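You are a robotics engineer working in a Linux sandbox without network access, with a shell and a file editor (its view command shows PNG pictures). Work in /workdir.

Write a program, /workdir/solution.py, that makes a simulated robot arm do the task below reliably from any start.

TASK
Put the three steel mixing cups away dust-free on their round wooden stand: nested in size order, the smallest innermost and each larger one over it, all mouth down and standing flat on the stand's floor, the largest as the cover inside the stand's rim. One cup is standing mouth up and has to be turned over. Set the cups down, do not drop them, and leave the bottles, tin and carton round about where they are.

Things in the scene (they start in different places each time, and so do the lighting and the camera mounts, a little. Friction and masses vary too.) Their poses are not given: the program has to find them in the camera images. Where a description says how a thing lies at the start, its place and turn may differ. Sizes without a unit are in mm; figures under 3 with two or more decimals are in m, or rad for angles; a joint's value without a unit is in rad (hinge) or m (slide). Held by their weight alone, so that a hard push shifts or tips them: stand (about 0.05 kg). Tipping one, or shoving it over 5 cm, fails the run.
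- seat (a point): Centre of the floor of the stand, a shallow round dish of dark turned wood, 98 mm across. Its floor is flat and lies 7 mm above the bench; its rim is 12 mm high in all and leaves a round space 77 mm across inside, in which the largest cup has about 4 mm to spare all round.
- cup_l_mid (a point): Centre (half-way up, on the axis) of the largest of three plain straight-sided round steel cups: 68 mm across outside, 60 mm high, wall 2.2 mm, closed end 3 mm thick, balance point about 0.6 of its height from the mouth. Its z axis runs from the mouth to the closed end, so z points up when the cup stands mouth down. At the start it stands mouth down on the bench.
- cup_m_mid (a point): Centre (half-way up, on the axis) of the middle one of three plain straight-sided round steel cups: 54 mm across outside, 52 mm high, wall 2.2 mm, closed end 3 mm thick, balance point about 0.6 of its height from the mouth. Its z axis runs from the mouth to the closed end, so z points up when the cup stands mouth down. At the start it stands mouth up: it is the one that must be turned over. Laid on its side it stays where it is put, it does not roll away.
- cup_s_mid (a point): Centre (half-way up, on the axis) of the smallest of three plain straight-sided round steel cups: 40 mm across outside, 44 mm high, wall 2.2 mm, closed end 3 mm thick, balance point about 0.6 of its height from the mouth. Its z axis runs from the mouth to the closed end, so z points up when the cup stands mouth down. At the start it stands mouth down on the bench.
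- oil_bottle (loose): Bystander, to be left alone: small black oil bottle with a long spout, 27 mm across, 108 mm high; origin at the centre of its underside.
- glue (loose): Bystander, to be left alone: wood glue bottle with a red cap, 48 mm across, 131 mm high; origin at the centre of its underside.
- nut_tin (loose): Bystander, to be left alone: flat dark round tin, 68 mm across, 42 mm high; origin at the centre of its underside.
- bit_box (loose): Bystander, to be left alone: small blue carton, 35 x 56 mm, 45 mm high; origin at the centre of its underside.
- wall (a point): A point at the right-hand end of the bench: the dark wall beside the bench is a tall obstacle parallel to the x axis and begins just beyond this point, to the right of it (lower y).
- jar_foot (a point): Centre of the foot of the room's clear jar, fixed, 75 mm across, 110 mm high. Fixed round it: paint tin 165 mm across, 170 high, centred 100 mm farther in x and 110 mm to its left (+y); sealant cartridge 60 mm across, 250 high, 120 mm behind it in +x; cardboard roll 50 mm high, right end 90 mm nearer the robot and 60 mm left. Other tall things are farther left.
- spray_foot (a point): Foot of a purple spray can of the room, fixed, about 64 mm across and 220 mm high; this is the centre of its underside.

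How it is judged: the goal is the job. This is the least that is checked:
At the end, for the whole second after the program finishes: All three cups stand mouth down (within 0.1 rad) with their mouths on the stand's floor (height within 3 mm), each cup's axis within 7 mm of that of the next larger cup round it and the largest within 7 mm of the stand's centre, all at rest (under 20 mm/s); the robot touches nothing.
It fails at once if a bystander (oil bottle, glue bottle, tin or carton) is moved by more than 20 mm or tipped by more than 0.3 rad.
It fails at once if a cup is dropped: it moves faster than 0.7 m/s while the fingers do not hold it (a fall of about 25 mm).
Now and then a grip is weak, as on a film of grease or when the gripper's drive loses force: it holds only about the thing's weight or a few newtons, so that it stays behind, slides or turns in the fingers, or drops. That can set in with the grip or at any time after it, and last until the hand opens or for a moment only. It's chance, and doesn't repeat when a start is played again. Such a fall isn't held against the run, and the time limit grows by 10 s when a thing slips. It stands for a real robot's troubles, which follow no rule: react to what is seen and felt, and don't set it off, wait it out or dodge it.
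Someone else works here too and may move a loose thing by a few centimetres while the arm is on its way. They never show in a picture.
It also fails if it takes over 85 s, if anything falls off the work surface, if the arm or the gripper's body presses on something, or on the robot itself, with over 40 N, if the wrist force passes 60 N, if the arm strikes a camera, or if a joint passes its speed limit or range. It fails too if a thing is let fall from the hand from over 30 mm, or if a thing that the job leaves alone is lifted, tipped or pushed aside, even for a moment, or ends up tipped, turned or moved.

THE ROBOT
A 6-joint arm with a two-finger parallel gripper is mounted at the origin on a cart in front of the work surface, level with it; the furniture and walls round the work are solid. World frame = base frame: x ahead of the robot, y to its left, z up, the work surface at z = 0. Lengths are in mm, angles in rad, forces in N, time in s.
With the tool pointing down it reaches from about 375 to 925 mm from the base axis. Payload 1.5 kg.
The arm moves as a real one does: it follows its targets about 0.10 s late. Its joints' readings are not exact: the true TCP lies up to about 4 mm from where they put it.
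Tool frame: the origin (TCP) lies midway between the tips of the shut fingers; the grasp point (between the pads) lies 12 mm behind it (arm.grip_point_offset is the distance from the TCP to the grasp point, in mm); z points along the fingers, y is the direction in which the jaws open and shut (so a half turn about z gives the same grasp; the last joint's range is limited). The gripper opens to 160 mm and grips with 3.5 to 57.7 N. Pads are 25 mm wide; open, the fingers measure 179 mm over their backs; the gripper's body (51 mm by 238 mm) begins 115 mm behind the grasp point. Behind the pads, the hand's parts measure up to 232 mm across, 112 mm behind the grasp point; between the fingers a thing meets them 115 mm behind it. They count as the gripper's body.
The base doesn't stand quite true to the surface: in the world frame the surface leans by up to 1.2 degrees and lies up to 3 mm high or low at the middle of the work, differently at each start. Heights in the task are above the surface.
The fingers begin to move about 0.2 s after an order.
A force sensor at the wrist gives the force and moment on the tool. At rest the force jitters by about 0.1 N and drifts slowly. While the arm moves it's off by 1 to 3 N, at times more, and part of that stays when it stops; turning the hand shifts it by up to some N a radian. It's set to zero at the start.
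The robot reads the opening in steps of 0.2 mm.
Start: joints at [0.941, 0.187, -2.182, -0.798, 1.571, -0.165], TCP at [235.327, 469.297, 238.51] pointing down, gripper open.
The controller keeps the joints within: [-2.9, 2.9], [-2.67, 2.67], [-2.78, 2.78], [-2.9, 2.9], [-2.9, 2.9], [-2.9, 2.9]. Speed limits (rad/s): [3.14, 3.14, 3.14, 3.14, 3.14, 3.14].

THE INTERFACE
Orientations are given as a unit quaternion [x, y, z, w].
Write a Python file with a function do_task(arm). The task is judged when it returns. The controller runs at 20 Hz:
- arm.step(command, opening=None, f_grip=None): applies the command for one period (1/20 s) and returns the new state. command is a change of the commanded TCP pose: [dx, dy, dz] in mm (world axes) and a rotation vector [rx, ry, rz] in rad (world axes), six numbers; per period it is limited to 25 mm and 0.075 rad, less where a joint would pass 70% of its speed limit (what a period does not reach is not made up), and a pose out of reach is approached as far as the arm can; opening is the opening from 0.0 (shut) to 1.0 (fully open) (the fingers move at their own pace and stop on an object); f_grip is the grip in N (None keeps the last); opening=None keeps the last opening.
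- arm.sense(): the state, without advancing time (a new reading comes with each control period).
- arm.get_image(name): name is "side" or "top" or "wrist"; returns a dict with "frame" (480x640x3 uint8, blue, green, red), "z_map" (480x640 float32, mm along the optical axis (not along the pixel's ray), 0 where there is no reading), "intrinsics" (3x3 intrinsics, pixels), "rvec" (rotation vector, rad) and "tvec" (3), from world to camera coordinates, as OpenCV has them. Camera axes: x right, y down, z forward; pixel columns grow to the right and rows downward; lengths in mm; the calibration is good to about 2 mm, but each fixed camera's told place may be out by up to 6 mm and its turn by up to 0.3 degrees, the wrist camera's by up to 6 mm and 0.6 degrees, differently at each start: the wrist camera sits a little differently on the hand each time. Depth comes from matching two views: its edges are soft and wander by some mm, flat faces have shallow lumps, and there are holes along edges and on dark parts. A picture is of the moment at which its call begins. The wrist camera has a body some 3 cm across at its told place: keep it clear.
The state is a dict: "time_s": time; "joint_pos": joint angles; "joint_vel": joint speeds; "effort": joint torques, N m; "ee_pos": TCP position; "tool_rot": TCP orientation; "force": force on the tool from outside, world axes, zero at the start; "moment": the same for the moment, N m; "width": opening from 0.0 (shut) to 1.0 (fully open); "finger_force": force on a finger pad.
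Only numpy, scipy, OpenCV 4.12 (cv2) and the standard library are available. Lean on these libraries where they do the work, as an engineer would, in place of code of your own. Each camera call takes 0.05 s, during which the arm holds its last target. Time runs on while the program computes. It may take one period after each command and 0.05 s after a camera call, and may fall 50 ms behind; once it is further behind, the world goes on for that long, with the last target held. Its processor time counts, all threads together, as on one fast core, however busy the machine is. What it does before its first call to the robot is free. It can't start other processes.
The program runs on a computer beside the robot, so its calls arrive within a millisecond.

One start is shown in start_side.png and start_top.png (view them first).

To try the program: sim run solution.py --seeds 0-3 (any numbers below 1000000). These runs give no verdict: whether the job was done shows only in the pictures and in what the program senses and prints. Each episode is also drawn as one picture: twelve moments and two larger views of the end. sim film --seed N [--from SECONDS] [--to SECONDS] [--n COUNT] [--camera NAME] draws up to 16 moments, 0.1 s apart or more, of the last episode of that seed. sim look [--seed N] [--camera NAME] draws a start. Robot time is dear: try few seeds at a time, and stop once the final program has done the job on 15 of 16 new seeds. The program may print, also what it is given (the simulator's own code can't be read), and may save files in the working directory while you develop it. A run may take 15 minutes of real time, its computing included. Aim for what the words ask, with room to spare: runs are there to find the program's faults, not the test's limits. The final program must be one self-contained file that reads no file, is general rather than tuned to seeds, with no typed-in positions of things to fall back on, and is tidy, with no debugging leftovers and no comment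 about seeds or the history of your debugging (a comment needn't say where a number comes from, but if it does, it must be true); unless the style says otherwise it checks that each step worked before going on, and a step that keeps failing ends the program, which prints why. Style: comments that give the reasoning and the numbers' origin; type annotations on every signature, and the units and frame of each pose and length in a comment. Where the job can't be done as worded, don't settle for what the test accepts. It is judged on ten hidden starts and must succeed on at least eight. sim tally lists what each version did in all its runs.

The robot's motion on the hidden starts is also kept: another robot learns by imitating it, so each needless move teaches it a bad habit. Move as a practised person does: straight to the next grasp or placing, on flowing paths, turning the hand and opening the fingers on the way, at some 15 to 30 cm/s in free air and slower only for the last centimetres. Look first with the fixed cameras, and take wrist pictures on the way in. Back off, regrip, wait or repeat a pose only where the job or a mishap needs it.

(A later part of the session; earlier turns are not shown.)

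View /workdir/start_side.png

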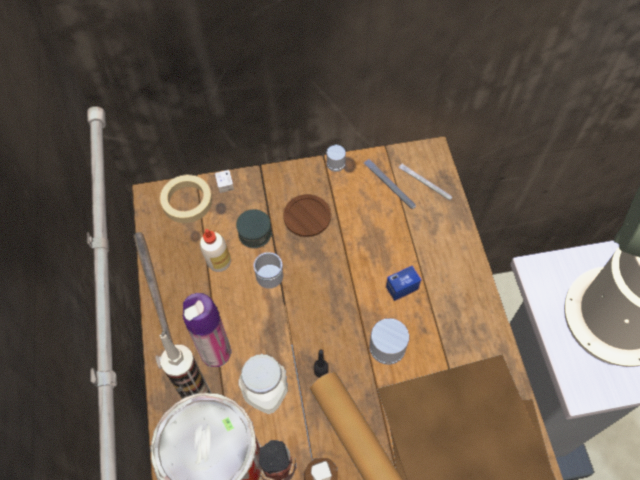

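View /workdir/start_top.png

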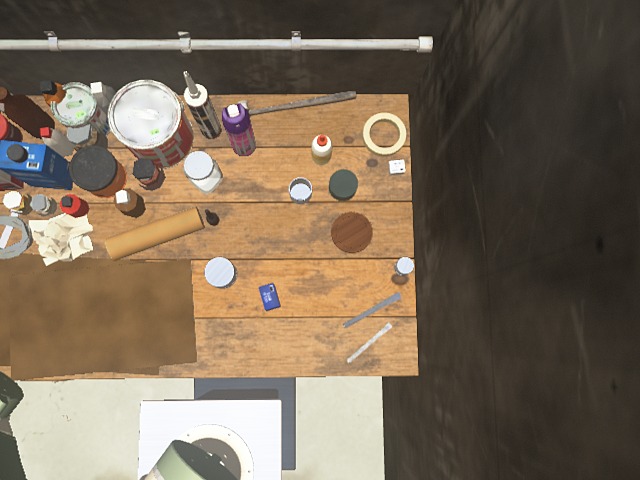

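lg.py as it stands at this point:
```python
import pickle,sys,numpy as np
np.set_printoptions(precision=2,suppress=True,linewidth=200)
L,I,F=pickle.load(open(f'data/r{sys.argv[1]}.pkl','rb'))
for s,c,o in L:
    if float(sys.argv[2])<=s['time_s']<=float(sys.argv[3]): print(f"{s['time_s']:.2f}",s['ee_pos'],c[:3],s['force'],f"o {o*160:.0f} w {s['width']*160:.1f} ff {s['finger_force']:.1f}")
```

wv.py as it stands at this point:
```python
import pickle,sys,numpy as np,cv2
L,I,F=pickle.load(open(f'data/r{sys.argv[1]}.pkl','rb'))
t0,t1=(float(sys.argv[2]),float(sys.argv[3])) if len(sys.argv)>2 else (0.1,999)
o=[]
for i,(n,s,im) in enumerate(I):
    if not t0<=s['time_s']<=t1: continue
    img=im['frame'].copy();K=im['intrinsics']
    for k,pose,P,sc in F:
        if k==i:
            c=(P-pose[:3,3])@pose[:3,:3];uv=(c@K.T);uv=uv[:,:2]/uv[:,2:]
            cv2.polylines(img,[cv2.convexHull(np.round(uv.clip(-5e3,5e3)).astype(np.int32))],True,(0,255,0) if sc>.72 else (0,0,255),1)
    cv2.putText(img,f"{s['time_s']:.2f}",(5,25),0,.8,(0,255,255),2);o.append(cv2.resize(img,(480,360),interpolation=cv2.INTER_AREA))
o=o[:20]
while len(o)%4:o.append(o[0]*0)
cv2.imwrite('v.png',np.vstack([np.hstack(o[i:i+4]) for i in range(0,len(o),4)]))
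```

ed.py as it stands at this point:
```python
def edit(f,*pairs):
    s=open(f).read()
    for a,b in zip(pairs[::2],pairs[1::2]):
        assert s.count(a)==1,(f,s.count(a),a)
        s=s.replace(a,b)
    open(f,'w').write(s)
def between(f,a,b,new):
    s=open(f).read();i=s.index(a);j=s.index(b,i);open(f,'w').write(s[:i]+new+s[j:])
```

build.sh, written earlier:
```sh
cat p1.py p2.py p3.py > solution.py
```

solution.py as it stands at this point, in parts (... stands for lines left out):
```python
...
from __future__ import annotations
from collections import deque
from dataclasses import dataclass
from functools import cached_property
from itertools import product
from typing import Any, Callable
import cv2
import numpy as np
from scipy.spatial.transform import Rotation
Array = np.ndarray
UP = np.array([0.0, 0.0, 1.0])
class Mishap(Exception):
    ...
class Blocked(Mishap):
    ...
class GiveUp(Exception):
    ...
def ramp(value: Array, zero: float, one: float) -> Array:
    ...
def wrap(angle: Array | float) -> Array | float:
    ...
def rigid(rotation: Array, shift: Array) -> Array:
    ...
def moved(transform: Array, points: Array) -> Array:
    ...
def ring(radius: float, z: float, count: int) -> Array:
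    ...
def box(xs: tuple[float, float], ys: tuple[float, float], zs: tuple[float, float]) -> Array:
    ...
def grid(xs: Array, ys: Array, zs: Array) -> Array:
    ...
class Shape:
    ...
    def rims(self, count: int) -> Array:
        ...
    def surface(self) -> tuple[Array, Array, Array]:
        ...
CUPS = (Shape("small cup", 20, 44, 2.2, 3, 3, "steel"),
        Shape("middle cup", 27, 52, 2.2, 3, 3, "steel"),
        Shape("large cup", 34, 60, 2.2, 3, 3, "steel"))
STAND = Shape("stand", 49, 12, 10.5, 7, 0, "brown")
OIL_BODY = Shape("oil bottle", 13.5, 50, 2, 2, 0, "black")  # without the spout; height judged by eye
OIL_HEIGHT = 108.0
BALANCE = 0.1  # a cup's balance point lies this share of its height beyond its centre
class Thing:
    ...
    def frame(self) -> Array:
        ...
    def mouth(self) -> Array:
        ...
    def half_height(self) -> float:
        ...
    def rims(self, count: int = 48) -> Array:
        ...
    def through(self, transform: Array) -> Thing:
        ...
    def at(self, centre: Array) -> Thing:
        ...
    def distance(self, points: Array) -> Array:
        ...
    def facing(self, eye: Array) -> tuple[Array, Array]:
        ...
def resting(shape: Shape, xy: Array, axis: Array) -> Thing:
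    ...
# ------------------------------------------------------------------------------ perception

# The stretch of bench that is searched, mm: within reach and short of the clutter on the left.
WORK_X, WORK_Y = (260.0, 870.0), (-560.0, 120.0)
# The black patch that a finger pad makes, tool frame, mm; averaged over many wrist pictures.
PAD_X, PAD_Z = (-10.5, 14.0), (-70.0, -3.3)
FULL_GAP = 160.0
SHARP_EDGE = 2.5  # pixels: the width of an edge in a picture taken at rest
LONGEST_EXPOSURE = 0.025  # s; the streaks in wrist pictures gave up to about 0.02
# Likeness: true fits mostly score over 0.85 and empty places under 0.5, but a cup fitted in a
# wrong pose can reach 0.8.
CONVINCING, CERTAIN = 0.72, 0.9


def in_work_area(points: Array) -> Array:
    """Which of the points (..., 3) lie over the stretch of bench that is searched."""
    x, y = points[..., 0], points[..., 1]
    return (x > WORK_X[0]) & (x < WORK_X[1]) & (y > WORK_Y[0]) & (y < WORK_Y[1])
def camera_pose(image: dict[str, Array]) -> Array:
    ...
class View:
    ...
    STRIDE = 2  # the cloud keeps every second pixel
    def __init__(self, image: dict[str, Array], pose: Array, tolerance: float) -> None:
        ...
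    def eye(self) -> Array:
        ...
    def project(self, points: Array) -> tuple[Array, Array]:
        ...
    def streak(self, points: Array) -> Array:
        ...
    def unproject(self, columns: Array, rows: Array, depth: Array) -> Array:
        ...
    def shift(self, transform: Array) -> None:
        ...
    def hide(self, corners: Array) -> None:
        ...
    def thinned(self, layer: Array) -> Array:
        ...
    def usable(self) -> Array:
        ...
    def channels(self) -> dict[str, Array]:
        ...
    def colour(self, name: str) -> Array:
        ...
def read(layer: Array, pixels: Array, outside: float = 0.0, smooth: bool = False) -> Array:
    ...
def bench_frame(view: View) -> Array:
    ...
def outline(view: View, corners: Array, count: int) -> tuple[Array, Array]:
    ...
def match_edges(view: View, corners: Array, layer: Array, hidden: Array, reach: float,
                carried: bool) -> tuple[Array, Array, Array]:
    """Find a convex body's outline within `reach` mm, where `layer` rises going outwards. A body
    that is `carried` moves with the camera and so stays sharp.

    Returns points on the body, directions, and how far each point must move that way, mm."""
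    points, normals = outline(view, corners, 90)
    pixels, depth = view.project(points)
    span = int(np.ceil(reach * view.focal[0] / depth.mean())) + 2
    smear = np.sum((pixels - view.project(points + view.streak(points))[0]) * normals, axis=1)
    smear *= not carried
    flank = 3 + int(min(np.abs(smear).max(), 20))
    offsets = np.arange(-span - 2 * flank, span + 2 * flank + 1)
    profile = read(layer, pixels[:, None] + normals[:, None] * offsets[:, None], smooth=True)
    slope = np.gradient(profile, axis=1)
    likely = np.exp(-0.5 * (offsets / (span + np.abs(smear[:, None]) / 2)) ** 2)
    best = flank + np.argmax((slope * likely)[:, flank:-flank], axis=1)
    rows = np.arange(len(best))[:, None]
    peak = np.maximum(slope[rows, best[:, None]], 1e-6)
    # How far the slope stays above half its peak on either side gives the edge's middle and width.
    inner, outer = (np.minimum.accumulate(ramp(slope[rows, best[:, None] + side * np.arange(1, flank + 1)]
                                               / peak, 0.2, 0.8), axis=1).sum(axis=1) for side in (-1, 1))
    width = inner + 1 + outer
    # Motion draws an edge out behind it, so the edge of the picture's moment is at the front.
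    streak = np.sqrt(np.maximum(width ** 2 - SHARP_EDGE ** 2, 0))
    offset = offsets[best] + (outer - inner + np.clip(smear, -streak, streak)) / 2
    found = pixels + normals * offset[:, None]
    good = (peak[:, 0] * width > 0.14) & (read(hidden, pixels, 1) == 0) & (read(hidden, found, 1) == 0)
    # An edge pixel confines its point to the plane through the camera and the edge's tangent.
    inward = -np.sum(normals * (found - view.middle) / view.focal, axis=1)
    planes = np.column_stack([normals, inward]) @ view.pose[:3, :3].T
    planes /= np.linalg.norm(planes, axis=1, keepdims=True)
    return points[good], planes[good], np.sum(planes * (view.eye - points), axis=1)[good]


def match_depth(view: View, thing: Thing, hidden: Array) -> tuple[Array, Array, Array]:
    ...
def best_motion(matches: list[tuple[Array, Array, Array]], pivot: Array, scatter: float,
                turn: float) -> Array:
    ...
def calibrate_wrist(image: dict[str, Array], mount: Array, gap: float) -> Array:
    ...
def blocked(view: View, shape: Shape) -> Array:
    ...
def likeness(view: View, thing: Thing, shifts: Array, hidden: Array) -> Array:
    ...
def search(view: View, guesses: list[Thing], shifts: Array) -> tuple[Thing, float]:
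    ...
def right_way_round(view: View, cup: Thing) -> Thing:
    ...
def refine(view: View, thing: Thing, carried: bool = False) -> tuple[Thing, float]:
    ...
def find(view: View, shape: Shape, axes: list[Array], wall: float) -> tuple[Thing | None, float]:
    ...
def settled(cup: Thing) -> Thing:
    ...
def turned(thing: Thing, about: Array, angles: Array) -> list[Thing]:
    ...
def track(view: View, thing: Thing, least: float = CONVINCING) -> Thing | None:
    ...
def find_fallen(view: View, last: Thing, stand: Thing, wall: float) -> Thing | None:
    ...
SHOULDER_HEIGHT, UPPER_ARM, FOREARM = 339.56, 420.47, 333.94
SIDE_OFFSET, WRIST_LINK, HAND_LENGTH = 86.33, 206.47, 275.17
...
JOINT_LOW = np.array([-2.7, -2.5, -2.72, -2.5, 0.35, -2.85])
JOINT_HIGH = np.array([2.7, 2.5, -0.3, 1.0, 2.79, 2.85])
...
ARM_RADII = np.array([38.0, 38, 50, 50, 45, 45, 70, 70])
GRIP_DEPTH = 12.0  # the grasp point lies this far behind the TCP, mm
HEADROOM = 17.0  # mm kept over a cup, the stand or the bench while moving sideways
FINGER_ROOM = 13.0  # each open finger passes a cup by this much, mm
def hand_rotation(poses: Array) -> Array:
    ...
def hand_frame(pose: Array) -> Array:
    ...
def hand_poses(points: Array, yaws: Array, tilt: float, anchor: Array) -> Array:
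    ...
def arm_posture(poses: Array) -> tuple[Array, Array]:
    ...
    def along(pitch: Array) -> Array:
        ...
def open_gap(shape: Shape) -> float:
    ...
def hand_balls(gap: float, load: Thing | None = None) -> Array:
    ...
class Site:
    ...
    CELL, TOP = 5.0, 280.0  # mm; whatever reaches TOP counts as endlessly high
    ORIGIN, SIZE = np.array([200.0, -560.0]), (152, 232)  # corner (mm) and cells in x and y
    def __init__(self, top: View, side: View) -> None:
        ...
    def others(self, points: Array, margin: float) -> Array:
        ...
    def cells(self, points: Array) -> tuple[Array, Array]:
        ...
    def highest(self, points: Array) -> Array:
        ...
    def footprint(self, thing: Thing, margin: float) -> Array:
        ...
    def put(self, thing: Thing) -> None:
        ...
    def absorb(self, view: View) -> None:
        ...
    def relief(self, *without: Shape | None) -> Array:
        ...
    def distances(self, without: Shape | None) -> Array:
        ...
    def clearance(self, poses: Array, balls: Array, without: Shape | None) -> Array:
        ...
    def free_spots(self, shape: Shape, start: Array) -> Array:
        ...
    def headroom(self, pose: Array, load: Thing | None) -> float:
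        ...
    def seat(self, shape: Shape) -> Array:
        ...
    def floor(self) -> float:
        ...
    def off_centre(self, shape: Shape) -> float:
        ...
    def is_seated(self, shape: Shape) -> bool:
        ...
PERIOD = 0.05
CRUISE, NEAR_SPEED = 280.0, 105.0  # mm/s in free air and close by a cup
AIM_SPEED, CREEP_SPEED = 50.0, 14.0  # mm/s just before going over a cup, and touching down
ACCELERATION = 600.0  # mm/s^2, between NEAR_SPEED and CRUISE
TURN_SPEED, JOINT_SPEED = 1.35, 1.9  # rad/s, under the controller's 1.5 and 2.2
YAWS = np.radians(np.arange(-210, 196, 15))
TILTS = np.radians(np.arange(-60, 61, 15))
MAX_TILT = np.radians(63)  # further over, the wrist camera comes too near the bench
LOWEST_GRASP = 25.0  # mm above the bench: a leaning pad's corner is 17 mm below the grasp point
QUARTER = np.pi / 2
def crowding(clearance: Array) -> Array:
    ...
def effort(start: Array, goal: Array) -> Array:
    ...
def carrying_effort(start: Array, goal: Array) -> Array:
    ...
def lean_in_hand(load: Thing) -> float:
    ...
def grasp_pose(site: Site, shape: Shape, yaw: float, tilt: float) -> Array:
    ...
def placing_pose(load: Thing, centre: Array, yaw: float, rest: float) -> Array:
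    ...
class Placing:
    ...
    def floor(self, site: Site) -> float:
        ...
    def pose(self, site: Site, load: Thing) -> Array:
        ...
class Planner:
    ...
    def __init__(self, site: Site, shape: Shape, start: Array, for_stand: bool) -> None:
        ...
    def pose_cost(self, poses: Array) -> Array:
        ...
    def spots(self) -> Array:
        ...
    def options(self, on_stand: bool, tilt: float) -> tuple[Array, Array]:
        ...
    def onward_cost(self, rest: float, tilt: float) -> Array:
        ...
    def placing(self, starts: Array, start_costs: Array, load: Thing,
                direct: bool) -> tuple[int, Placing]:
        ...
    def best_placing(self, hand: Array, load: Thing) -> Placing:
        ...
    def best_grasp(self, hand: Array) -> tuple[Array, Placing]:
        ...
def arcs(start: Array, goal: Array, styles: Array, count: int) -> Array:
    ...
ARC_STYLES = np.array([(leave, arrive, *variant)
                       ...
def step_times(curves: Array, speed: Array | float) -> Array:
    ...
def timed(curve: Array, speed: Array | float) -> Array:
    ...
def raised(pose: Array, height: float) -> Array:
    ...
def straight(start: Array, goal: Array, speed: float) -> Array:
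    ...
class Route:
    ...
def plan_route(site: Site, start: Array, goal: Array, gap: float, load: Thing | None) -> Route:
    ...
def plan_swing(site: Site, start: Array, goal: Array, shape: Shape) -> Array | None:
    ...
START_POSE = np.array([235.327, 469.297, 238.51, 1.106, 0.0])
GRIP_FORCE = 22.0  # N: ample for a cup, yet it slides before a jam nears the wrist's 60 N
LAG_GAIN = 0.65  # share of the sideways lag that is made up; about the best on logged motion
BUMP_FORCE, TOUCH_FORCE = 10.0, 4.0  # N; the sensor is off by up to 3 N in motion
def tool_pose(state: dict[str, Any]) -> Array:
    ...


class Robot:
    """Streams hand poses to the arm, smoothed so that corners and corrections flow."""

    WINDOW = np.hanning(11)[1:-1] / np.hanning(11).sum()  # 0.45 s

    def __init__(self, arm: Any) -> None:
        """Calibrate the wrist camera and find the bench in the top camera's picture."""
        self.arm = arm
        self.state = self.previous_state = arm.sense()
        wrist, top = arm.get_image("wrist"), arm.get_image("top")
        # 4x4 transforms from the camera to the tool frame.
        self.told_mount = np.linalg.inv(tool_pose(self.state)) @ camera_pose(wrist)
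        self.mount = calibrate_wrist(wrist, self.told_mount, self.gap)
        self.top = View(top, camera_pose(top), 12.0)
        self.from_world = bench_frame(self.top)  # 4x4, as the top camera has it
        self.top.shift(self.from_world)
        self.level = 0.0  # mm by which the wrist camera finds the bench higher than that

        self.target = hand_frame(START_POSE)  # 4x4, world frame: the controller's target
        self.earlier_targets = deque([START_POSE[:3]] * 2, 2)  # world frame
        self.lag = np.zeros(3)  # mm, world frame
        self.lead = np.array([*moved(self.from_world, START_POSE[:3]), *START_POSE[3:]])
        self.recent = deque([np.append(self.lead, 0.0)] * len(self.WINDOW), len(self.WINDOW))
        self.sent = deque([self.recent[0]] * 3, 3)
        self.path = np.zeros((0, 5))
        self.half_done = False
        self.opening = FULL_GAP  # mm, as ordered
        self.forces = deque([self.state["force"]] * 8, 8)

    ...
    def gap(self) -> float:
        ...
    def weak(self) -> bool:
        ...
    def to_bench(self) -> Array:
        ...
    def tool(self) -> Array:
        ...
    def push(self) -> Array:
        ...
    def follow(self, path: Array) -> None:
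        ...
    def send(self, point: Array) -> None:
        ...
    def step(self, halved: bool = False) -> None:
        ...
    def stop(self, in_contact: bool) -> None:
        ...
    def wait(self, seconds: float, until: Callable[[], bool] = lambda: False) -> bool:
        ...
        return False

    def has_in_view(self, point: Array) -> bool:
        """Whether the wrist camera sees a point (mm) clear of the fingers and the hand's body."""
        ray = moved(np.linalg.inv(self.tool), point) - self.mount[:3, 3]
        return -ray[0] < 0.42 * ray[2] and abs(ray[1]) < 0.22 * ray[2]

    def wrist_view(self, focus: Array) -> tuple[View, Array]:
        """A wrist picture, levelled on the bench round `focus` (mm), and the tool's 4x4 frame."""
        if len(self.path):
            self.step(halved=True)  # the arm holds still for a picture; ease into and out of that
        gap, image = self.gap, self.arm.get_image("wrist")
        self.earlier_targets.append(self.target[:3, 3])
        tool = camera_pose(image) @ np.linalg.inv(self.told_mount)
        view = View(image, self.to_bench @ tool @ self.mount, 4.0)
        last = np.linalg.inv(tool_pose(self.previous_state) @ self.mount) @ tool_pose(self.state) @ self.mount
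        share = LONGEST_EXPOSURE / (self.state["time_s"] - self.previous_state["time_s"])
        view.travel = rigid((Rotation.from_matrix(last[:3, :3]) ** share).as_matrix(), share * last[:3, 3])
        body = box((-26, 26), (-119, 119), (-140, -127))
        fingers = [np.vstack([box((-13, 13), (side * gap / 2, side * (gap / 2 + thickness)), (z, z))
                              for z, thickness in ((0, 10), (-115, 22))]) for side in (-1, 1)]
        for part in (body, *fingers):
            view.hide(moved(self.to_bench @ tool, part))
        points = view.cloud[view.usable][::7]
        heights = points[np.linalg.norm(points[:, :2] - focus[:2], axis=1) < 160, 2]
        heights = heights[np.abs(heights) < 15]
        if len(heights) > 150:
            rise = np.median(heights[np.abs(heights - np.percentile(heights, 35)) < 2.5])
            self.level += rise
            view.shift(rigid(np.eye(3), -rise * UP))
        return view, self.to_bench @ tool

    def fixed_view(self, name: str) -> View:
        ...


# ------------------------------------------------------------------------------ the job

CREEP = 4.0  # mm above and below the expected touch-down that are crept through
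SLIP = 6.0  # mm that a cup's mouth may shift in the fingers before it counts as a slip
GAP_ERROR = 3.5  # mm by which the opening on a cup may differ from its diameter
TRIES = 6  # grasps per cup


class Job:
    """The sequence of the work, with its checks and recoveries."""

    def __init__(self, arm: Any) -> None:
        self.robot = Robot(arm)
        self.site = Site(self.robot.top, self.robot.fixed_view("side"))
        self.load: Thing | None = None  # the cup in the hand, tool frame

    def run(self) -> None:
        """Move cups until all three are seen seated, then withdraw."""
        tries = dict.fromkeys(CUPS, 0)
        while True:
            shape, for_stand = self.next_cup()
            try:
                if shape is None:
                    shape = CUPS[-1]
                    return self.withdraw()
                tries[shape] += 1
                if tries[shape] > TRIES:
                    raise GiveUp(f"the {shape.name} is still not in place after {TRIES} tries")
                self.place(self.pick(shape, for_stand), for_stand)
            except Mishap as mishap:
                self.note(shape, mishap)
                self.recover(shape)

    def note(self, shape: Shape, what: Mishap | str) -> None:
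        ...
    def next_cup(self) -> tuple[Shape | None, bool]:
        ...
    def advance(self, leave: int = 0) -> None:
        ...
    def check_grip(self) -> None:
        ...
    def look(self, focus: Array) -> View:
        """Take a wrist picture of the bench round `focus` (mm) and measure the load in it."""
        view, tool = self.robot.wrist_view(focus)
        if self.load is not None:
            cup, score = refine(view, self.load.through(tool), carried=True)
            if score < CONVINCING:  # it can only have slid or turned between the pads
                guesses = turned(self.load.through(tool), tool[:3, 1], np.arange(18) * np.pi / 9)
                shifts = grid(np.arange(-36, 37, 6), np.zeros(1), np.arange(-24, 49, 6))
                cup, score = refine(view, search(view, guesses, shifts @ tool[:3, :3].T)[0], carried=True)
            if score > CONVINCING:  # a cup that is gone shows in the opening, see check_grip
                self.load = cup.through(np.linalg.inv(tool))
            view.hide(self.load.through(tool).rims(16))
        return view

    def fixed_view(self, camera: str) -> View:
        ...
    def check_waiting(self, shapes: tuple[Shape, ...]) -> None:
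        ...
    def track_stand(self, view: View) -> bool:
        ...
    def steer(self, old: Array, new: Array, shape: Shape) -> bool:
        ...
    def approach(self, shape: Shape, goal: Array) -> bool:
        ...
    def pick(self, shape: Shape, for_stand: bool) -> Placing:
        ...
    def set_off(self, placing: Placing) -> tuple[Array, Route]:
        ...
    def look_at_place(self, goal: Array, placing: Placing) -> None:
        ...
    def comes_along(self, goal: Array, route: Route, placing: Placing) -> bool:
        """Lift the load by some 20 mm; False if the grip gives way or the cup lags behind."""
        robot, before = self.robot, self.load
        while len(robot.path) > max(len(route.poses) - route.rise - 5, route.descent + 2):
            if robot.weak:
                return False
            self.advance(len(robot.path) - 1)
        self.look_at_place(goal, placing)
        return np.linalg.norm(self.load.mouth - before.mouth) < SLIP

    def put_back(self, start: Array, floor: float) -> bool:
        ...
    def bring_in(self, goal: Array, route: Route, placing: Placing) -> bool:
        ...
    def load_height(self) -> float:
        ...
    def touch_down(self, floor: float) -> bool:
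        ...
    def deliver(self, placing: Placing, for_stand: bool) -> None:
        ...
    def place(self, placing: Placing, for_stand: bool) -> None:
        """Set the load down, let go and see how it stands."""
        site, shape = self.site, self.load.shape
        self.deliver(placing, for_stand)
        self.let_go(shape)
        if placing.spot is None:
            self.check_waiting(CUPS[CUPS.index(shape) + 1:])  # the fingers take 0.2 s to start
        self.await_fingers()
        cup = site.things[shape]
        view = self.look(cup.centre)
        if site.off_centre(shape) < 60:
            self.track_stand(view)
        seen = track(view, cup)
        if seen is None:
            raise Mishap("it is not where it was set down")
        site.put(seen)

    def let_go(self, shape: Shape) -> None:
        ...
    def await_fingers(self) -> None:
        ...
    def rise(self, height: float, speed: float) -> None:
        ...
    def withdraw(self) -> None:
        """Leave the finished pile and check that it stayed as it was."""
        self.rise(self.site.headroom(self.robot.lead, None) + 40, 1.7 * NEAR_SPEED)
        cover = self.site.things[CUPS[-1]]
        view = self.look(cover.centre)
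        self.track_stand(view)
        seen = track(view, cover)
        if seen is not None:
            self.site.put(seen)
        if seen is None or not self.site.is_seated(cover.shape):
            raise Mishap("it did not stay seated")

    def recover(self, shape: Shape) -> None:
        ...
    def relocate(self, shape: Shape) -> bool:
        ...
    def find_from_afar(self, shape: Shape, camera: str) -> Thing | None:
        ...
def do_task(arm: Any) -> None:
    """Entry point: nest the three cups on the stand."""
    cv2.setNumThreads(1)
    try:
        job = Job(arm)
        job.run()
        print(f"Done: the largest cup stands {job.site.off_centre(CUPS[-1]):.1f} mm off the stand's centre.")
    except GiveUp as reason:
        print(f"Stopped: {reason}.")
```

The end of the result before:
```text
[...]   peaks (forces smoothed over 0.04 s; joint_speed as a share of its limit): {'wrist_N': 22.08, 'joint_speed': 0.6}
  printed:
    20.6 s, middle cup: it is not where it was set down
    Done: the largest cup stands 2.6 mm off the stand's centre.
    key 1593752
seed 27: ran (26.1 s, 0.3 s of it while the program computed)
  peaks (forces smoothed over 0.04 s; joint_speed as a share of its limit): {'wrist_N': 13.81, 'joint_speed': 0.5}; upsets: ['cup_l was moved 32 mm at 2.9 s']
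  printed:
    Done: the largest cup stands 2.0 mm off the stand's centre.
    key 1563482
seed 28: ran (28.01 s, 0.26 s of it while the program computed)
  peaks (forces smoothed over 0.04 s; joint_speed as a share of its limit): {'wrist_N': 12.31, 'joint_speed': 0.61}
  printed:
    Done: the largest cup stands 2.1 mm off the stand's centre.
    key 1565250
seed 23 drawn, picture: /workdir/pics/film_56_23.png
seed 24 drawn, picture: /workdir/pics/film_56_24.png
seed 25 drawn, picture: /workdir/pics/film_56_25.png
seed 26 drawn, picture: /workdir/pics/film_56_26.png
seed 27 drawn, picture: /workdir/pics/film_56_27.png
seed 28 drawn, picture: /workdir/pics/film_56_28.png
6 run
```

```bash
cd /workdir && for k in 1545630 1586824 1553723 1593752 1563482 1565250; do echo $k; awk '$1>1' data/r$k.txt | grep -E 'search|check_w|steer False'; done; awk '$1>18.5 && $1<24' data/r1586824.txt; python3 lg.py 1586824 21 22.3; awk '$1>17.5 && $1<25' data/r1593752.txt; python3 wv.py 1593752 18 24
```

View /workdir/v.png

```text
1545630
7.67 search middle cup [5. 0. 0.] 0.34 [28ms]
7.67 search large cup [20. 20.  0.] 0.98 [16ms]
7.67 search middle cup [-5. -5.  0.] 0.95 [32ms]
7.67 check_waiting  [191ms]
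18.59 search large cup [5. 0. 0.] 0.97 [32ms]
18.59 check_waiting  [86ms]
24.64 check_waiting  [0ms]
1586824
6.74 search middle cup [-60.  45.   0.] 0.06 [44ms]
6.74 search large cup [-35. -15.   0.] 0.62 [20ms]
6.74 search middle cup [0. 0. 0.] 0.97 [50ms]
6.74 search large cup [-30. -20.   0.] 0.90 [21ms]
6.74 check_waiting  [252ms]
18.07 search large cup [ 15. -60.   0.] 0.05 [24ms]
18.07 search large cup [0. 0. 0.] 0.90 [40ms]
18.07 check_waiting  [174ms]
24.97 check_waiting  [0ms]
1553723
6.49 search middle cup [-5.  0.  0.] 0.51 [49ms]
6.49 search large cup [5. 0. 0.] 0.26 [16ms]
6.49 search middle cup [-10.   0.   0.] 0.16 [32ms]
6.49 search large cup [5. 0. 0.] 0.59 [20ms]
6.49 check_waiting  [233ms]
18.50 search large cup [0. 0. 0.] 0.96 [40ms]
18.50 check_waiting  [94ms]
24.30 check_waiting  [0ms]
1593752
7.18 search middle cup [0. 5. 0.] 0.96 [40ms]
7.18 search large cup [0. 0. 0.] 0.35 [15ms]
7.18 search large cup [0. 0. 0.] 0.88 [61ms]
7.18 check_waiting  [245ms]
20.28 search large cup [-30.  60.   0.] 0.05 [41ms]
20.28 search large cup [0. 0. 0.] 0.91 [32ms]
20.28 check_waiting  [191ms]
20.73 search middle cup [-12. -16.   1.] 0.47 [38ms]
28.58 check_waiting  [0ms]
1563482
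6.38 search middle cup [0. 0. 0.] 0.91 [56ms]
6.38 search large cup [-30.  20.   0.] 0.96 [20ms]
6.38 check_waiting  [149ms]
17.20 search large cup [5. 0. 0.] 0.50 [42ms]
17.20 search large cup [ 5. -5.  0.] 0.03 [35ms]
17.20 check_waiting  [181ms]
23.40 check_waiting  [0ms]
1565250
7.09 search middle cup [0. 0. 0.] 0.95 [39ms]
7.09 search large cup [-5.  0.  0.] 0.98 [19ms]
7.09 check_waiting  [116ms]
8.80 steer False [ 8.34 -1.96  0.    0.    0.  ] [59ms]
19.31 search large cup [60. 15.  0.] 0.06 [37ms]
19.31 search large cup [-5.  0.  0.] 0.79 [42ms]
19.31 check_waiting  [191ms]
25.31 check_waiting  [0ms]
20.22 look lvl 12.3 tcp [ 491.77 -132.03  102.42]  [48ms]
20.22 refine large cup [455.61 -96.59  29.87] [-0.    0.01  1.  ] 1.00 [20ms]
20.22 steer True [ 0.14  2.14 -0.13  0.    0.  ] [32ms]
21.52 pick gap 67.7 ff 22.0 load [ 0.44 -0.   -4.39] -0.1 trk [-0.6   0.43  1.61] [500ms]
21.52 plan_route 44 3 17 to [ 649.44 -282.58   36.46   -1.57    0.  ] [28ms]
21.67 note *** large cup the hand met something [0ms]
21.87 refine large cup [455.63 -96.98  30.04] [-0.    0.01  1.  ] 0.99 [32ms]
21.87 look lvl 12.5 tcp [455.19 -96.25  25.19] load [ 0.74 -0.45 -4.85] [-0.01  0.   -1.  ] 0.4 [71ms]
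21.87 plan_route 44 3 17 to [ 648.99 -282.24   36.01   -1.57   -0.01] [24ms]
23.22 refine large cup [ 602.56 -237.97  108.18] [ 0. -0.  1.] 1.00 [44ms]
23.22 look lvl 13.4 tcp [ 602.09 -237.1   103.63] load [ 0.84 -0.46 -4.56] [-0.  0. -1.] 0.1 [97ms]
23.22 refine stand [ 649.38 -283.98    5.92] [ 0.  0. -1.] 0.98 [30ms]
23.22 steer True [ 1.08 -1.19  0.35  0.    0.  ] [28ms]
21.02 [457.46 -98.93  45.84] [-0.05  0.24 -3.76] [ 0.95 -0.23 -0.05] o 94 w 94.1 ff 0.0
21.07 [457.21 -98.64  41.32] [-0.    0.16 -2.89] [1.06 0.25 0.22] o 94 w 94.1 ff 0.0
21.12 [456.95 -98.38  37.44] [ 0.06  0.08 -1.93] [ 0.06  0.32 -0.38] o 94 w 94.1 ff 0.0
21.17 [456.36 -97.96  34.22] [ 0.11  0.02 -1.06] [ 0.51 -0.24 -0.11] o 0 w 94.1 ff 0.0
21.22 [455.56 -97.42  31.63] [ 0.25 -0.09 -0.42] [ 0.27 -0.15 -1.18] o 0 w 94.1 ff 0.0
21.27 [455.17 -97.11  30.13] [ 0.41 -0.21 -0.09] [ 0.38 -0.   -1.68] o 0 w 94.1 ff 0.0
21.32 [454.91 -96.89  29.42] [ 0.39 -0.22  0.  ] [ 0.66  0.17 -0.99] o 0 w 94.1 ff 0.0
21.37 [454.78 -96.76  29.16] [ 0.39 -0.23  0.  ] [ 0.45 -0.01 -0.7 ] o 0 w 89.6 ff 0.0
21.42 [454.84 -96.78  29.21] [ 0.37 -0.23  0.  ] [ 0.25 -0.04 -0.41] o 0 w 81.5 ff 0.0
21.47 [454.79 -96.77  29.15] [ 0.29 -0.18  0.  ] [ 0.15  0.19 -0.15] o 0 w 72.0 ff 0.0
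21.52 [454.66 -96.76  29.01] [ 0.29 -0.17  0.  ] [-1.33  0.49  3.9 ] o 0 w 67.7 ff 22.0
21.57 [454.68 -96.77  28.98] [ 0.29 -0.16  0.12] [-3.65  1.56  8.78] o 0 w 67.7 ff 22.0
21.62 [454.7  -96.78  28.95] [ 0.23 -0.14  0.56] [-5.79  2.23 12.43] o 0 w 67.7 ff 22.0
21.67 [454.71 -96.78  28.94] [ 0.19 -0.14  1.38] [-6.1   2.02 13.61] o 0 w 67.7 ff 22.0
21.72 [454.72 -96.78  29.03] [ 0.21 -0.06 -1.93] [-2.08  0.77  4.02] o 0 w 67.7 ff 22.0
21.77 [454.85 -96.84  29.03] [ 0.16 -0.1   0.  ] [-5.37  1.92  8.81] o 0 w 67.7 ff 22.0
21.82 [454.85 -96.85  28.93] [ 0.1  -0.06  0.  ] [-9.05  3.47 16.78] o 0 w 67.7 ff 22.0
21.87 [454.85 -96.85  28.9 ] [ 0.11 -0.06 -0.  ] [-10.44   3.78  20.04] o 0 w 67.7 ff 22.0
21.97 [454.85 -96.86  28.9 ] [ 0.09 -0.06  0.12] [-10.91   4.09  20.31] o 0 w 67.7 ff 22.0
22.02 [454.86 -96.86  28.9 ] [ 0.09 -0.07  0.55] [-11.05   4.24  20.39] o 0 w 67.7 ff 22.0
22.07 [454.86 -96.85  28.91] [ 0.05 -0.07  1.37] [-9.72  3.57 18.46] o 0 w 67.7 ff 22.0
22.12 [454.86 -96.84  29.04] [ 0.08 -0.14  2.46] [-3.79  1.5   7.  ] o 0 w 67.7 ff 22.0
22.17 [454.69 -96.87  29.49] [ 0.27 -0.38  3.58] [ 1.02  0.26 -2.87] o 0 w 67.7 ff 22.0
22.22 [454.19 -96.71  31.41] [ 0.81 -0.88  4.45] [-0.29  0.55 -2.62] o 0 w 67.7 ff 22.0
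22.27 [454.71 -96.79  35.05] [ 1.82 -1.82  4.9 ] [-0.24  0.98 -2.16] o 0 w 67.7 ff 22.0
18.63 refine middle cup [ 432.74 -263.94  106.83] [-0.2   0.22  0.95] 0.90 [43ms]
18.63 look lvl 5.2 tcp [ 426.84 -258.13   99.  ] load [  0.74  -0.37 -11.36] [-0.87  0.   -0.5 ] 60.2 [97ms]
18.63 refine stand [ 448.6  -265.91    5.82] [ 0. -0. -1.] 0.96 [24ms]
18.63 steer True [ 1.34 -0.09 -3.15  0.   -0.  ] [47ms]
19.43 ENTRY [ 1.44 -1.68] vs seat [ 2.06 -2.07]
20.23 touch_down True cup [ 450.31 -267.06   32.37] h -0.5 push [ 1.8  -0.62  7.63] [62ms]
20.28 search large cup [-30.  60.   0.] 0.05 [41ms]
20.28 search large cup [0. 0. 0.] 0.91 [32ms]
20.28 check_waiting  [191ms]
20.58 look lvl 5.5 tcp [ 438.74 -260.36   25.79]  [44ms]
20.58 refine stand [ 446.71 -265.85    5.62] [ 0. -0. -1.] 0.00 [20ms]
20.58 refine stand [ 446.71 -265.85    5.62] [ 0. -0. -1.] 0.00 [20ms]
20.58 refine middle cup [ 450.23 -266.99   32.54] [-0.01  0.01  1.  ] 0.67 [24ms]
20.58 refine middle cup [ 450.23 -266.99   32.54] [-0.01  0.01  1.  ] 0.67 [27ms]
20.58 note *** middle cup it is not where it was set down [0ms]
20.73 look lvl 5.5 tcp [ 439.94 -261.41   26.22]  [50ms]
20.73 refine stand [ 445.98 -265.44    5.23] [ 0. -0. -1.] 0.00 [20ms]
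20.73 refine stand [ 445.98 -265.44    5.23] [ 0. -0. -1.] 0.00 [20ms]
20.73 refine middle cup [ 450.43 -267.15   32.77] [-0.03  0.02  1.  ] 0.66 [28ms]
20.73 refine middle cup [ 450.43 -267.15   32.77] [-0.03  0.02  1.  ] 0.66 [24ms]
20.73 refine middle cup [ 450.43 -267.15   32.77] [-0.03  0.02  1.  ] 0.66 [20ms]
20.73 refine middle cup [ 450.45 -267.18   32.79] [-0.03  0.02  1.  ] 0.66 [16ms]
20.73 refine middle cup [ 450.43 -267.15   32.77] [-0.03  0.02  1.  ] 0.66 [16ms]
20.73 refine middle cup [ 450.45 -267.18   32.79] [-0.03  0.02  1.  ] 0.66 [20ms]
20.73 refine middle cup [ 450.42 -267.18   32.7 ] [0. 0. 1.] 0.67 [24ms]
20.73 refine middle cup [ 450.55 -267.22   32.8 ] [-0.03  0.02  1.  ] 0.66 [16ms]
20.73 refine middle cup [ 498.52 -290.3    91.97] [ 0.32 -0.21  0.92] 0.07 [20ms]
20.73 refine middle cup [ 497.56 -292.95   88.45] [ 0.11 -0.15  0.98] 0.10 [20ms]
20.73 refine middle cup [ 451.68 -192.13   48.99] [-0.23  0.92 -0.32] 0.22 [20ms]
20.73 refine middle cup [ 451.6  -192.5    50.09] [-0.12  0.93 -0.35] 0.22 [20ms]
20.73 refine middle cup [ 520.19 -303.72   85.13] [ 0.05 -1.    0.  ] 0.07 [24ms]
20.73 refine middle cup [ 520.27 -303.58   85.14] [ 0.06 -1.    0.  ] 0.07 [20ms]
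20.73 search middle cup [-12. -16.   1.] 0.47 [38ms]
22.48 look lvl 3.4 tcp [ 439.85 -261.65  222.84]  [43ms]
22.48 refine stand [ 446.89 -263.11    3.33] [-0. -0. -1.] 0.00 [25ms]
22.48 refine stand [ 440.13 -247.51    4.13] [-0. -0. -1.] 0.00 [16ms]
22.48 refine middle cup [ 450.9  -265.91   33.66] [-0.01 -0.01  1.  ] 1.00 [20ms]
22.48 best_grasp [444.37 -17.59  24.    -1.05   0.  ] None -1.05 2.9 [130ms]
22.48 plan_route 39 0 11 to [444.37 -17.59  24.    -1.05   0.  ] [64ms]
23.93 look lvl 4.5 tcp [445.25 -50.15 115.3 ]  [50ms]
23.93 refine large cup [448.1  -16.02  29.54] [-0.01  0.01  1.  ] 1.00 [26ms]
23.93 steer True [ 3.73  1.57 -0.46  0.    0.  ] [44ms]
```

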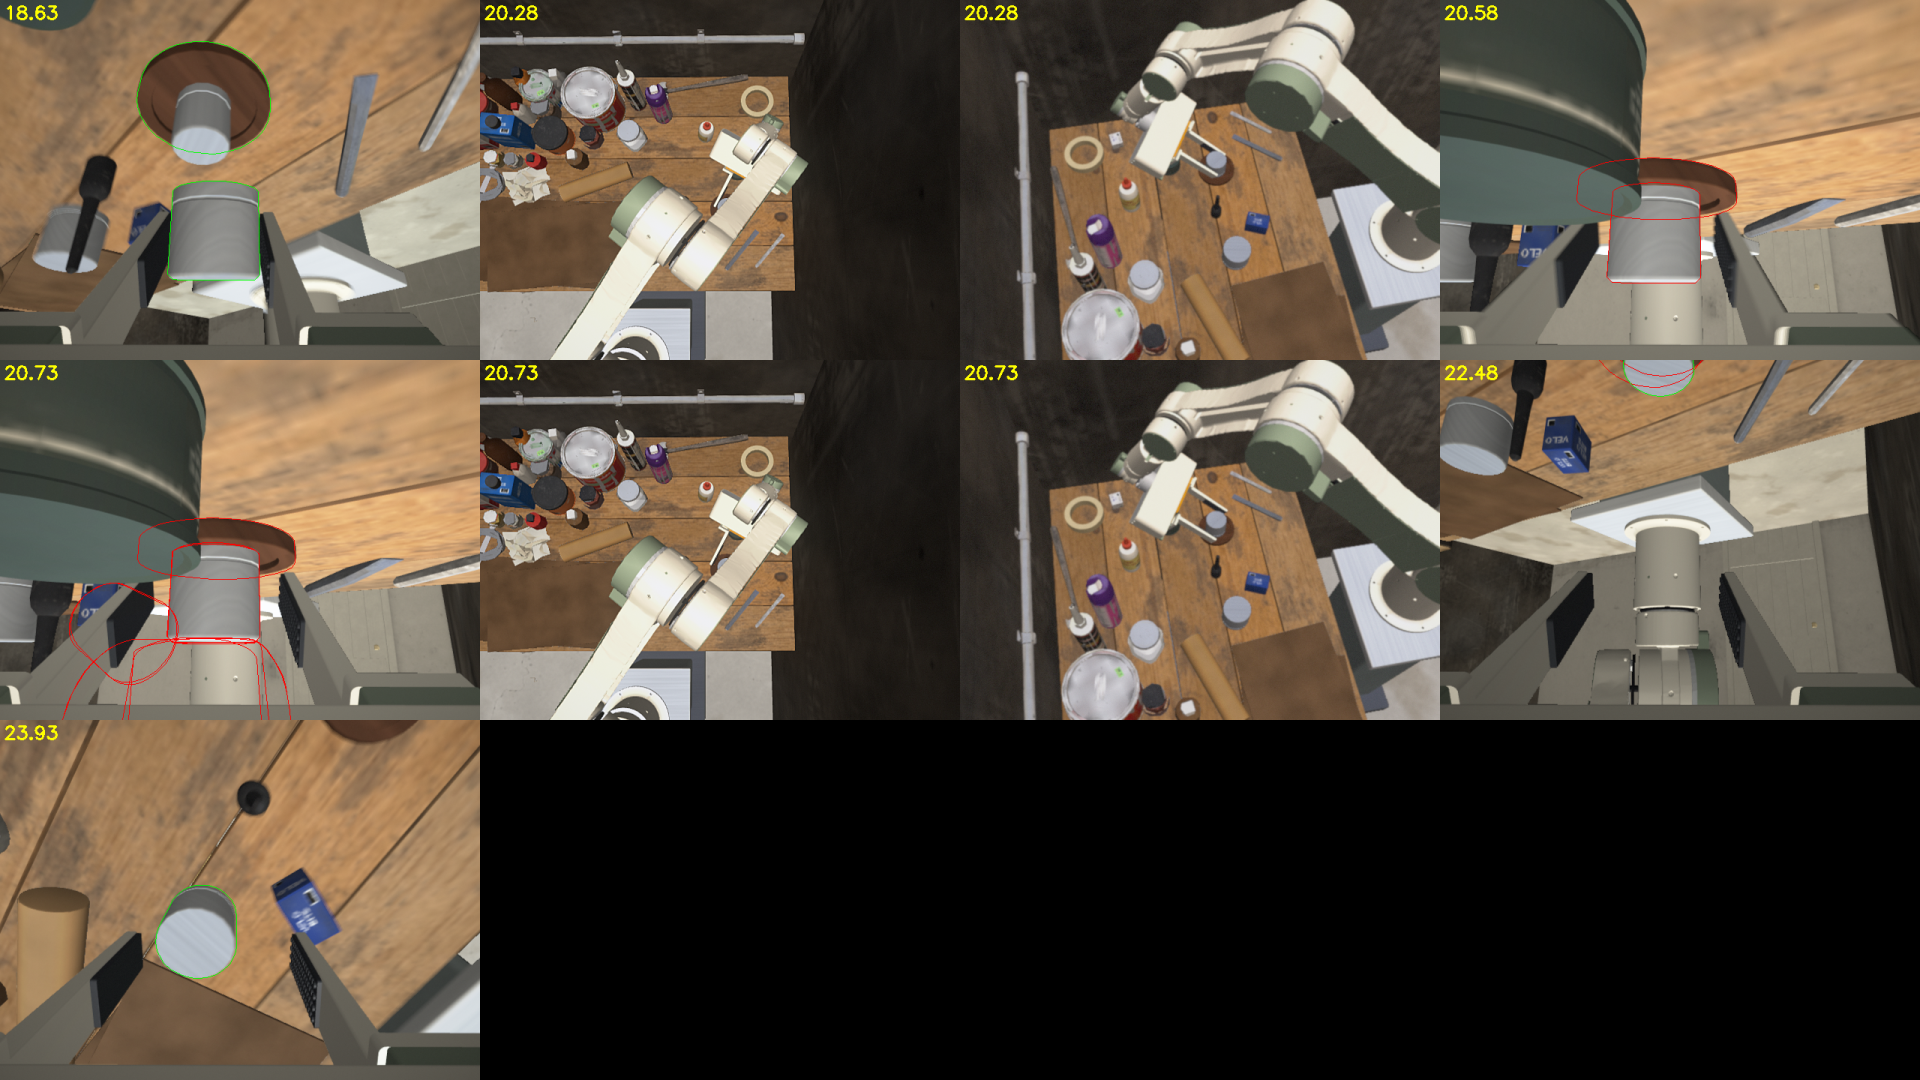

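```bash
cd /workdir && grep -E 'best_grasp|plan_route' data/r1593752.txt; awk '$1>8 && $1<11' data/r1565250.txt; cat > t15.py <<'E'
from solution import *
import pickle,sys
np.set_printoptions(precision=1,suppress=True,linewidth=220)
L,I,fits=pickle.load(open('data/r1593752.pkl','rb'))
class A:
  def sense(s): return I[0][1]
  def get_image(s,n): return [x[2] for x in I if x[0]==n][0]
j=Job(A());S=j.site
for i,pose,rims,score in fits:
  n,st,im=I[i]
  if 20.5<st['time_s']<20.6: e=pose[:3,3];v=View(im,pose,4);P=v.cloud[v.solid];print(e,np.sort(np.linalg.norm(P-e,axis=1))[:3]);break
a,b=S.cells(e);print(S.heights[a-12:a+10,b-10:b+12].astype(int))
for i,pose,rims,score in fits:
  v=View(I[i][2],pose,4);P=v.cloud[v.solid];P=P[(np.linalg.norm(P[:,:2]-e[:2],axis=1)<80)&(P[:,2]>25)&(P[:,2]<50)]
  if len(P)>100: print(I[i][1]['time_s'],len(P),P.mean(0),np.linalg.norm(P-e,axis=1).min())
E
python3 t15.py
```

```text
0.00 best_grasp [ 529.06 -406.09   14.4     1.31    0.  ] None 1.31 5.2 [135ms]
0.00 plan_route 81 0 9 to [ 529.06 -406.09   14.4     1.31    0.  ] [87ms]
5.08 plan_route 24 3 4 to [ 443.32 -264.79   25.53    1.31   -0.  ] [27ms]
7.48 best_grasp [590.71 -58.51  14.61   0.52   0.52] [ 345.   -231.18] -2.09 15.2 [321ms]
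7.48 plan_route 44 7 12 to [590.71 -58.51  14.61   0.52   0.52] [59ms]
10.53 plan_route 57 3 3 to [ 350.56 -221.55   24.94   -2.09   -1.05] [36ms]
14.58 best_grasp [ 341.15 -231.06   16.49   -2.09    0.52] None -0.52 6.8 [84ms]
16.53 plan_route 56 3 15 to [ 438.84 -261.42   34.97   -0.52   -1.05] [44ms]
22.48 best_grasp [444.37 -17.59  24.    -1.05   0.  ] None -1.05 2.9 [130ms]
22.48 plan_route 39 0 11 to [444.37 -17.59  24.    -1.05   0.  ] [64ms]
25.23 plan_route 49 3 17 to [ 449.86 -266.09   35.59   -1.05    0.  ] [23ms]
8.80 look lvl -1.3 tcp [ 533.63 -125.32   95.43]  [53ms]
8.80 refine middle cup [570.76 -94.05  26.12] [ 0.01  0.01 -1.  ] 1.00 [23ms]
8.80 steer False [ 8.34 -1.96  0.    0.    0.  ] [59ms]
8.80 best_grasp [572.96 -85.86  16.51   1.31   0.79] [ 545.   -228.53] 1.83 12.6 [316ms]
8.80 plan_route 28 1 12 to [572.96 -85.86  16.51   1.31   0.79] [65ms]
9.91 look lvl -1.3 tcp [568.13 -85.29  93.25]  [59ms]
9.91 refine middle cup [570.3  -94.9   26.39] [ 0.   -0.01 -1.  ] 1.00 [24ms]
9.91 steer True [-0.46 -0.85  0.    0.    0.  ] [40ms]
[ 614.  -376.2   59.6] [53.3 53.3 53.3]
[[ 0  0  0  0  0  0  0  0  0  0  0  0  0  0  0  0  0  0 20 33 34 38]
 [ 0  0  0  0  0  0  0  0  0  0  0  0  0  0  0  0  0  0 24 35 35 36]
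 [ 0  0  0  0  0  0  0  0  0  0  0  0  0  0  0  0  0  0 22 33 36 37]
 [ 0  0  0  0  0  0  0  0  0  0  0  0  0  0  0  0  0  0 21 30 36 39]
 [ 0  0  0  0  0  0  0  0  0  0  0  0  0  0  0  0  0  0  0 30 35 40]
 [ 0  0  0  0  0  0  0  0  0  0  0  0  0  0  0  0  0  0 13 29 32 36]
 [ 0  0  0  0  0  0  0  0  0  0  0  0  0  0  0  0  0  0 12 25 33 35]
 [ 0  0  0  0  0  0  0  0  0  0  0  0  0  0  0  0  0  0  0  0 34 35]
 [ 0  0  0  0  0  0  0  0  0  0  0  0  0  0  0  0  0  0  0 15 27 35]
 [ 0  0  0  0  0  0  0  0  0  0  0  0  0  0  0  0  0  0  0  0  0 28]
 [ 0  0  0  0  0  0  0  0  0  0  0  0  0  0  0  0  0  0  0  0 12 20]
 [ 0  0  0  0  0  0  0  0  0  0  0  0  0  0  0  0  0  0  0  0 13  0]
 [ 0  0  0  0  0  0  0  0  0  0  0  0  0  0  0  0  0  0  0  0  0 13]
 [ 0  0  0  0  0  0  0  0  0  0  0  0  0  0  0  0  0  0  0  0  0  0]
 [ 0  0  0  0  0  0  0  0  0  0  0  0  0  0  0  0  0  0  0  0  0  0]
 [ 0  0  0  0  0  0  0  0  0  0  0  0  0  0  0  0  0  0  0  0  0  0]
 [ 0  0  0  0  0  0  0  0  0  0  0  0  0  0  0  0  0  0  0  0  0  0]
 [ 0  0  0  0  0  0  0  0  0  0  0  0  0  0  0  0  0  0  0  0  0  0]
 [ 0  0  0  0  0  0  0  0  0  0  0  0  0  0  0  0  0  0  0  0  0  0]
 [ 0  0  0  0  0  0  0  0  0  0  0  0  0  0  0  0  0  0  0  0  0  0]
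 [ 0  0  0  0  0  0  0  0  0  0  0  0  0  0  0  0  0  0  0  0  0  0]
 [ 0  0  0  0  0  0  0  0  0  0  0  0  0  0  0  0  0  0  0  0  0  0]]
4.0333 1809 [ 579.1 -335.9   40.4] 54.043121142082086
5.5333 2166 [ 588.  -324.1   40.3] 54.61185284476265
5.5333 2166 [ 588.  -324.1   40.3] 54.61185284476265
6.1333 1257 [ 581.7 -318.1   42.4] 53.97854898632317
6.1333 1257 [ 581.7 -318.1   42.4] 53.97854898632317
7.4833 1343 [ 578.8 -319.1   42.5] 52.60582197416642
7.4833 1343 [ 578.8 -319.1   42.5] 52.60582197416642
20.5833 6487 [ 579.9 -331.9   35.1] 53.26375620826888
20.5833 6487 [ 579.9 -331.9   35.1] 53.26375620826888
20.5833 6487 [ 579.9 -331.9   35.1] 53.26375620826888
20.5833 6487 [ 579.9 -331.9   35.1] 53.26375620826888
20.7333 7056 [ 581.  -331.9   35. ] 52.066051845298254
20.7333 7056 [ 581.  -331.9   35. ] 52.066051845298254
20.7333 7056 [ 581.  -331.9   35. ] 52.066051845298254
20.7333 7056 [ 581.  -331.9   35. ] 52.066051845298254
20.7333 7056 [ 581.  -331.9   35. ] 52.066051845298254
20.7333 7056 [ 581.  -331.9   35. ] 52.066051845298254
20.7333 7056 [ 581.  -331.9   35. ] 52.066051845298254
20.7333 7056 [ 581.  -331.9   35. ] 52.066051845298254
20.7333 7056 [ 581.  -331.9   35. ] 52.066051845298254
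20.7333 7056 [ 581.  -331.9   35. ] 52.066051845298254
20.7333 7056 [ 581.  -331.9   35. ] 52.066051845298254
20.7333 7056 [ 581.  -331.9   35. ] 52.066051845298254
20.7333 7056 [ 581.  -331.9   35. ] 52.066051845298254
20.7333 7056 [ 581.  -331.9   35. ] 52.066051845298254
20.7333 7056 [ 581.  -331.9   35. ] 52.066051845298254
20.7333 7056 [ 581.  -331.9   35. ] 52.066051845298254
26.8833 889 [ 582.7 -318.1   41.5] 53.63831688434321
26.8833 889 [ 582.7 -318.1   41.5] 53.63831688434321
28.8833 2312 [ 581.4 -319.2   41.4] 52.034569985135214
28.8833 2312 [ 581.4 -319.2   41.4] 52.034569985135214
29.9333 970 [ 582.3 -318.1   41.5] 52.64361253359224
29.9333 970 [ 582.3 -318.1   41.5] 52.64361253359224
```

```bash
cd /workdir && python3 - <<'E'
from ed import *
edit('p3.py','''            if robot.weak:
                return False
            self.advance(len(robot.path) - 1)
''','''            if robot.weak:
                return False
            robot.step()  # the force is no guide yet: the grip wedges the cup against the bench
            self.check_grip()
''',
'''        seen = track(view, cup)
        if seen is None:
            raise Mishap("it is not where it was set down")''','''        seen = track(view, cup, PLAUSIBLE)  # the hand knew its place; the view may be poor
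        if seen is None:
            raise Mishap("it is not where it was set down")''',
'seen = track(view, cover)','seen = track(view, cover, PLAUSIBLE)',
'''            shape, for_stand = self.next_cup()
            try:
                if shape is None:
                    shape = CUPS[-1]
                    return self.withdraw()
                tries[shape] += 1
                if tries[shape] > TRIES:
                    raise GiveUp(f"the {shape.name} is still not in place after {TRIES} tries")
''','''            pending, for_stand = self.next_cup()
            shape = pending or CUPS[-1]
            tries[shape] += 1
            if tries[shape] > TRIES:
                raise GiveUp(f"the {shape.name} is still not in place after {TRIES} tries")
            try:
                if pending is None:
                    return self.withdraw()
''','TRIES = 6  # grasps per cup','TRIES = 7  # per cup; turning one over takes two',
'''        last = np.linalg.inv(tool_pose(self.previous_state) @ self.mount) @ tool_pose(self.state) @ self.mount
        share = LONGEST_EXPOSURE / (self.state["time_s"] - self.previous_state["time_s"])
        view.travel = rigid((Rotation.from_matrix(last[:3, :3]) ** share).as_matrix(), share * last[:3, 3])
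''','''        view.travel = self.camera_travel()
''',
'''    def wrist_view(self''','''    def camera_travel(self) -> Array:
        """The wrist camera's latest motion over one LONGEST_EXPOSURE, as View.travel has it."""
        before, now = (tool_pose(state) @ self.mount for state in (self.previous_state, self.state))
        motion = np.linalg.inv(before) @ now
        share = LONGEST_EXPOSURE / (self.state["time_s"] - self.previous_state["time_s"])
        return rigid((Rotation.from_matrix(motion[:3, :3]) ** share).as_matrix(), share * motion[:3, 3])

    def wrist_view(self''',
'''        body = box((-26, 26), (-119, 119), (-140, -127))
''','''        body = box((-26, 26), (-119, 119), (-140, -127))  # tool frame, mm, as are the fingers
''',
'''                cup, score = refine(view, search(view, guesses, shifts @ tool[:3, :3].T)[0], carried=True)''',
'''                guess, _ = search(view, guesses, shifts @ tool[:3, :3].T)
                cup, score = refine(view, guess, carried=True)''',
'''    def __init__(self, arm: Any) -> None:
        self.robot = Robot(arm)''','''    def __init__(self, arm: Any) -> None:
        """Survey the bench from the fixed cameras, before anything moves."""
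        self.robot = Robot(arm)''',
'''        print(f"Done: the largest cup stands {job.site.off_centre(CUPS[-1]):.1f} mm off the stand's centre.")
''','''        offsets = ", ".join(f"{shape.name} {job.site.off_centre(shape):.1f}" for shape in CUPS)
        print(f"Done. Distances from the stand's axis in mm: {offsets}.")
''')
edit('p1.py','CONVINCING, CERTAIN = 0.72, 0.9','PLAUSIBLE, CONVINCING, CERTAIN = 0.55, 0.72, 0.9',
'''    inner, outer = (np.minimum.accumulate(ramp(slope[rows, best[:, None] + side * np.arange(1, flank + 1)]
                                               / peak, 0.2, 0.8), axis=1).sum(axis=1) for side in (-1, 1))
''','''    flanks = slope[rows, best[:, None] + np.outer([-1, 1], np.arange(1, flank + 1))[:, None]] / peak
    inner, outer = np.minimum.accumulate(ramp(flanks, 0.2, 0.8), axis=2).sum(axis=2)
''',
'SHARP_EDGE = 2.5  # pixels: the width of an edge in a picture taken at rest','SHARP_EDGE = 2.5  # pixels: about the width of an edge that is not blurred',
'LONGEST_EXPOSURE = 0.025  # s; the streaks in wrist pictures gave up to about 0.02','LONGEST_EXPOSURE = 0.025  # s; streaks in wrist pictures showed exposures of up to about 0.02')
E
sh build.sh; awk 'length>105{print FILENAME":"FNR": "length}' p1.py p2.py p3.py; python3 -m pyflakes solution.py 2>&1 | head; python3 - <<'E'
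import ast,re
s=open('solution.py').read();t=ast.parse(s)
for n in ast.walk(t):
    if isinstance(n,ast.FunctionDef):
        if n.returns is None or any(a.annotation is None and a.arg!='self' for a in n.args.args): print('ann',n.name)
        if not ast.get_docstring(n): print('doc',n.name)
        if len(re.findall(r'\b'+n.name+r'\b',s))<2 and n.name!='do_task': print('unused',n.name)
for n in set(re.findall(r'\b[A-Z][A-Z_]{2,}\b',s)):
    if len(re.findall(r'\b'+n+r'\b',s))<2: print('const',n)
E
python3 t10.py 1559103 | tail -1
```

```text
p1.py:567: 106
p2.py:223: 108
p2.py:271: 108
p3.py:307: 109
solution.py:1579:16: local variable 'site' is assigned to but never used
const MORPH_GRADIENT
const BORDER_CONSTANT
const INTER_LINEAR
[1.5 1. ] [2.5 1.7]
```

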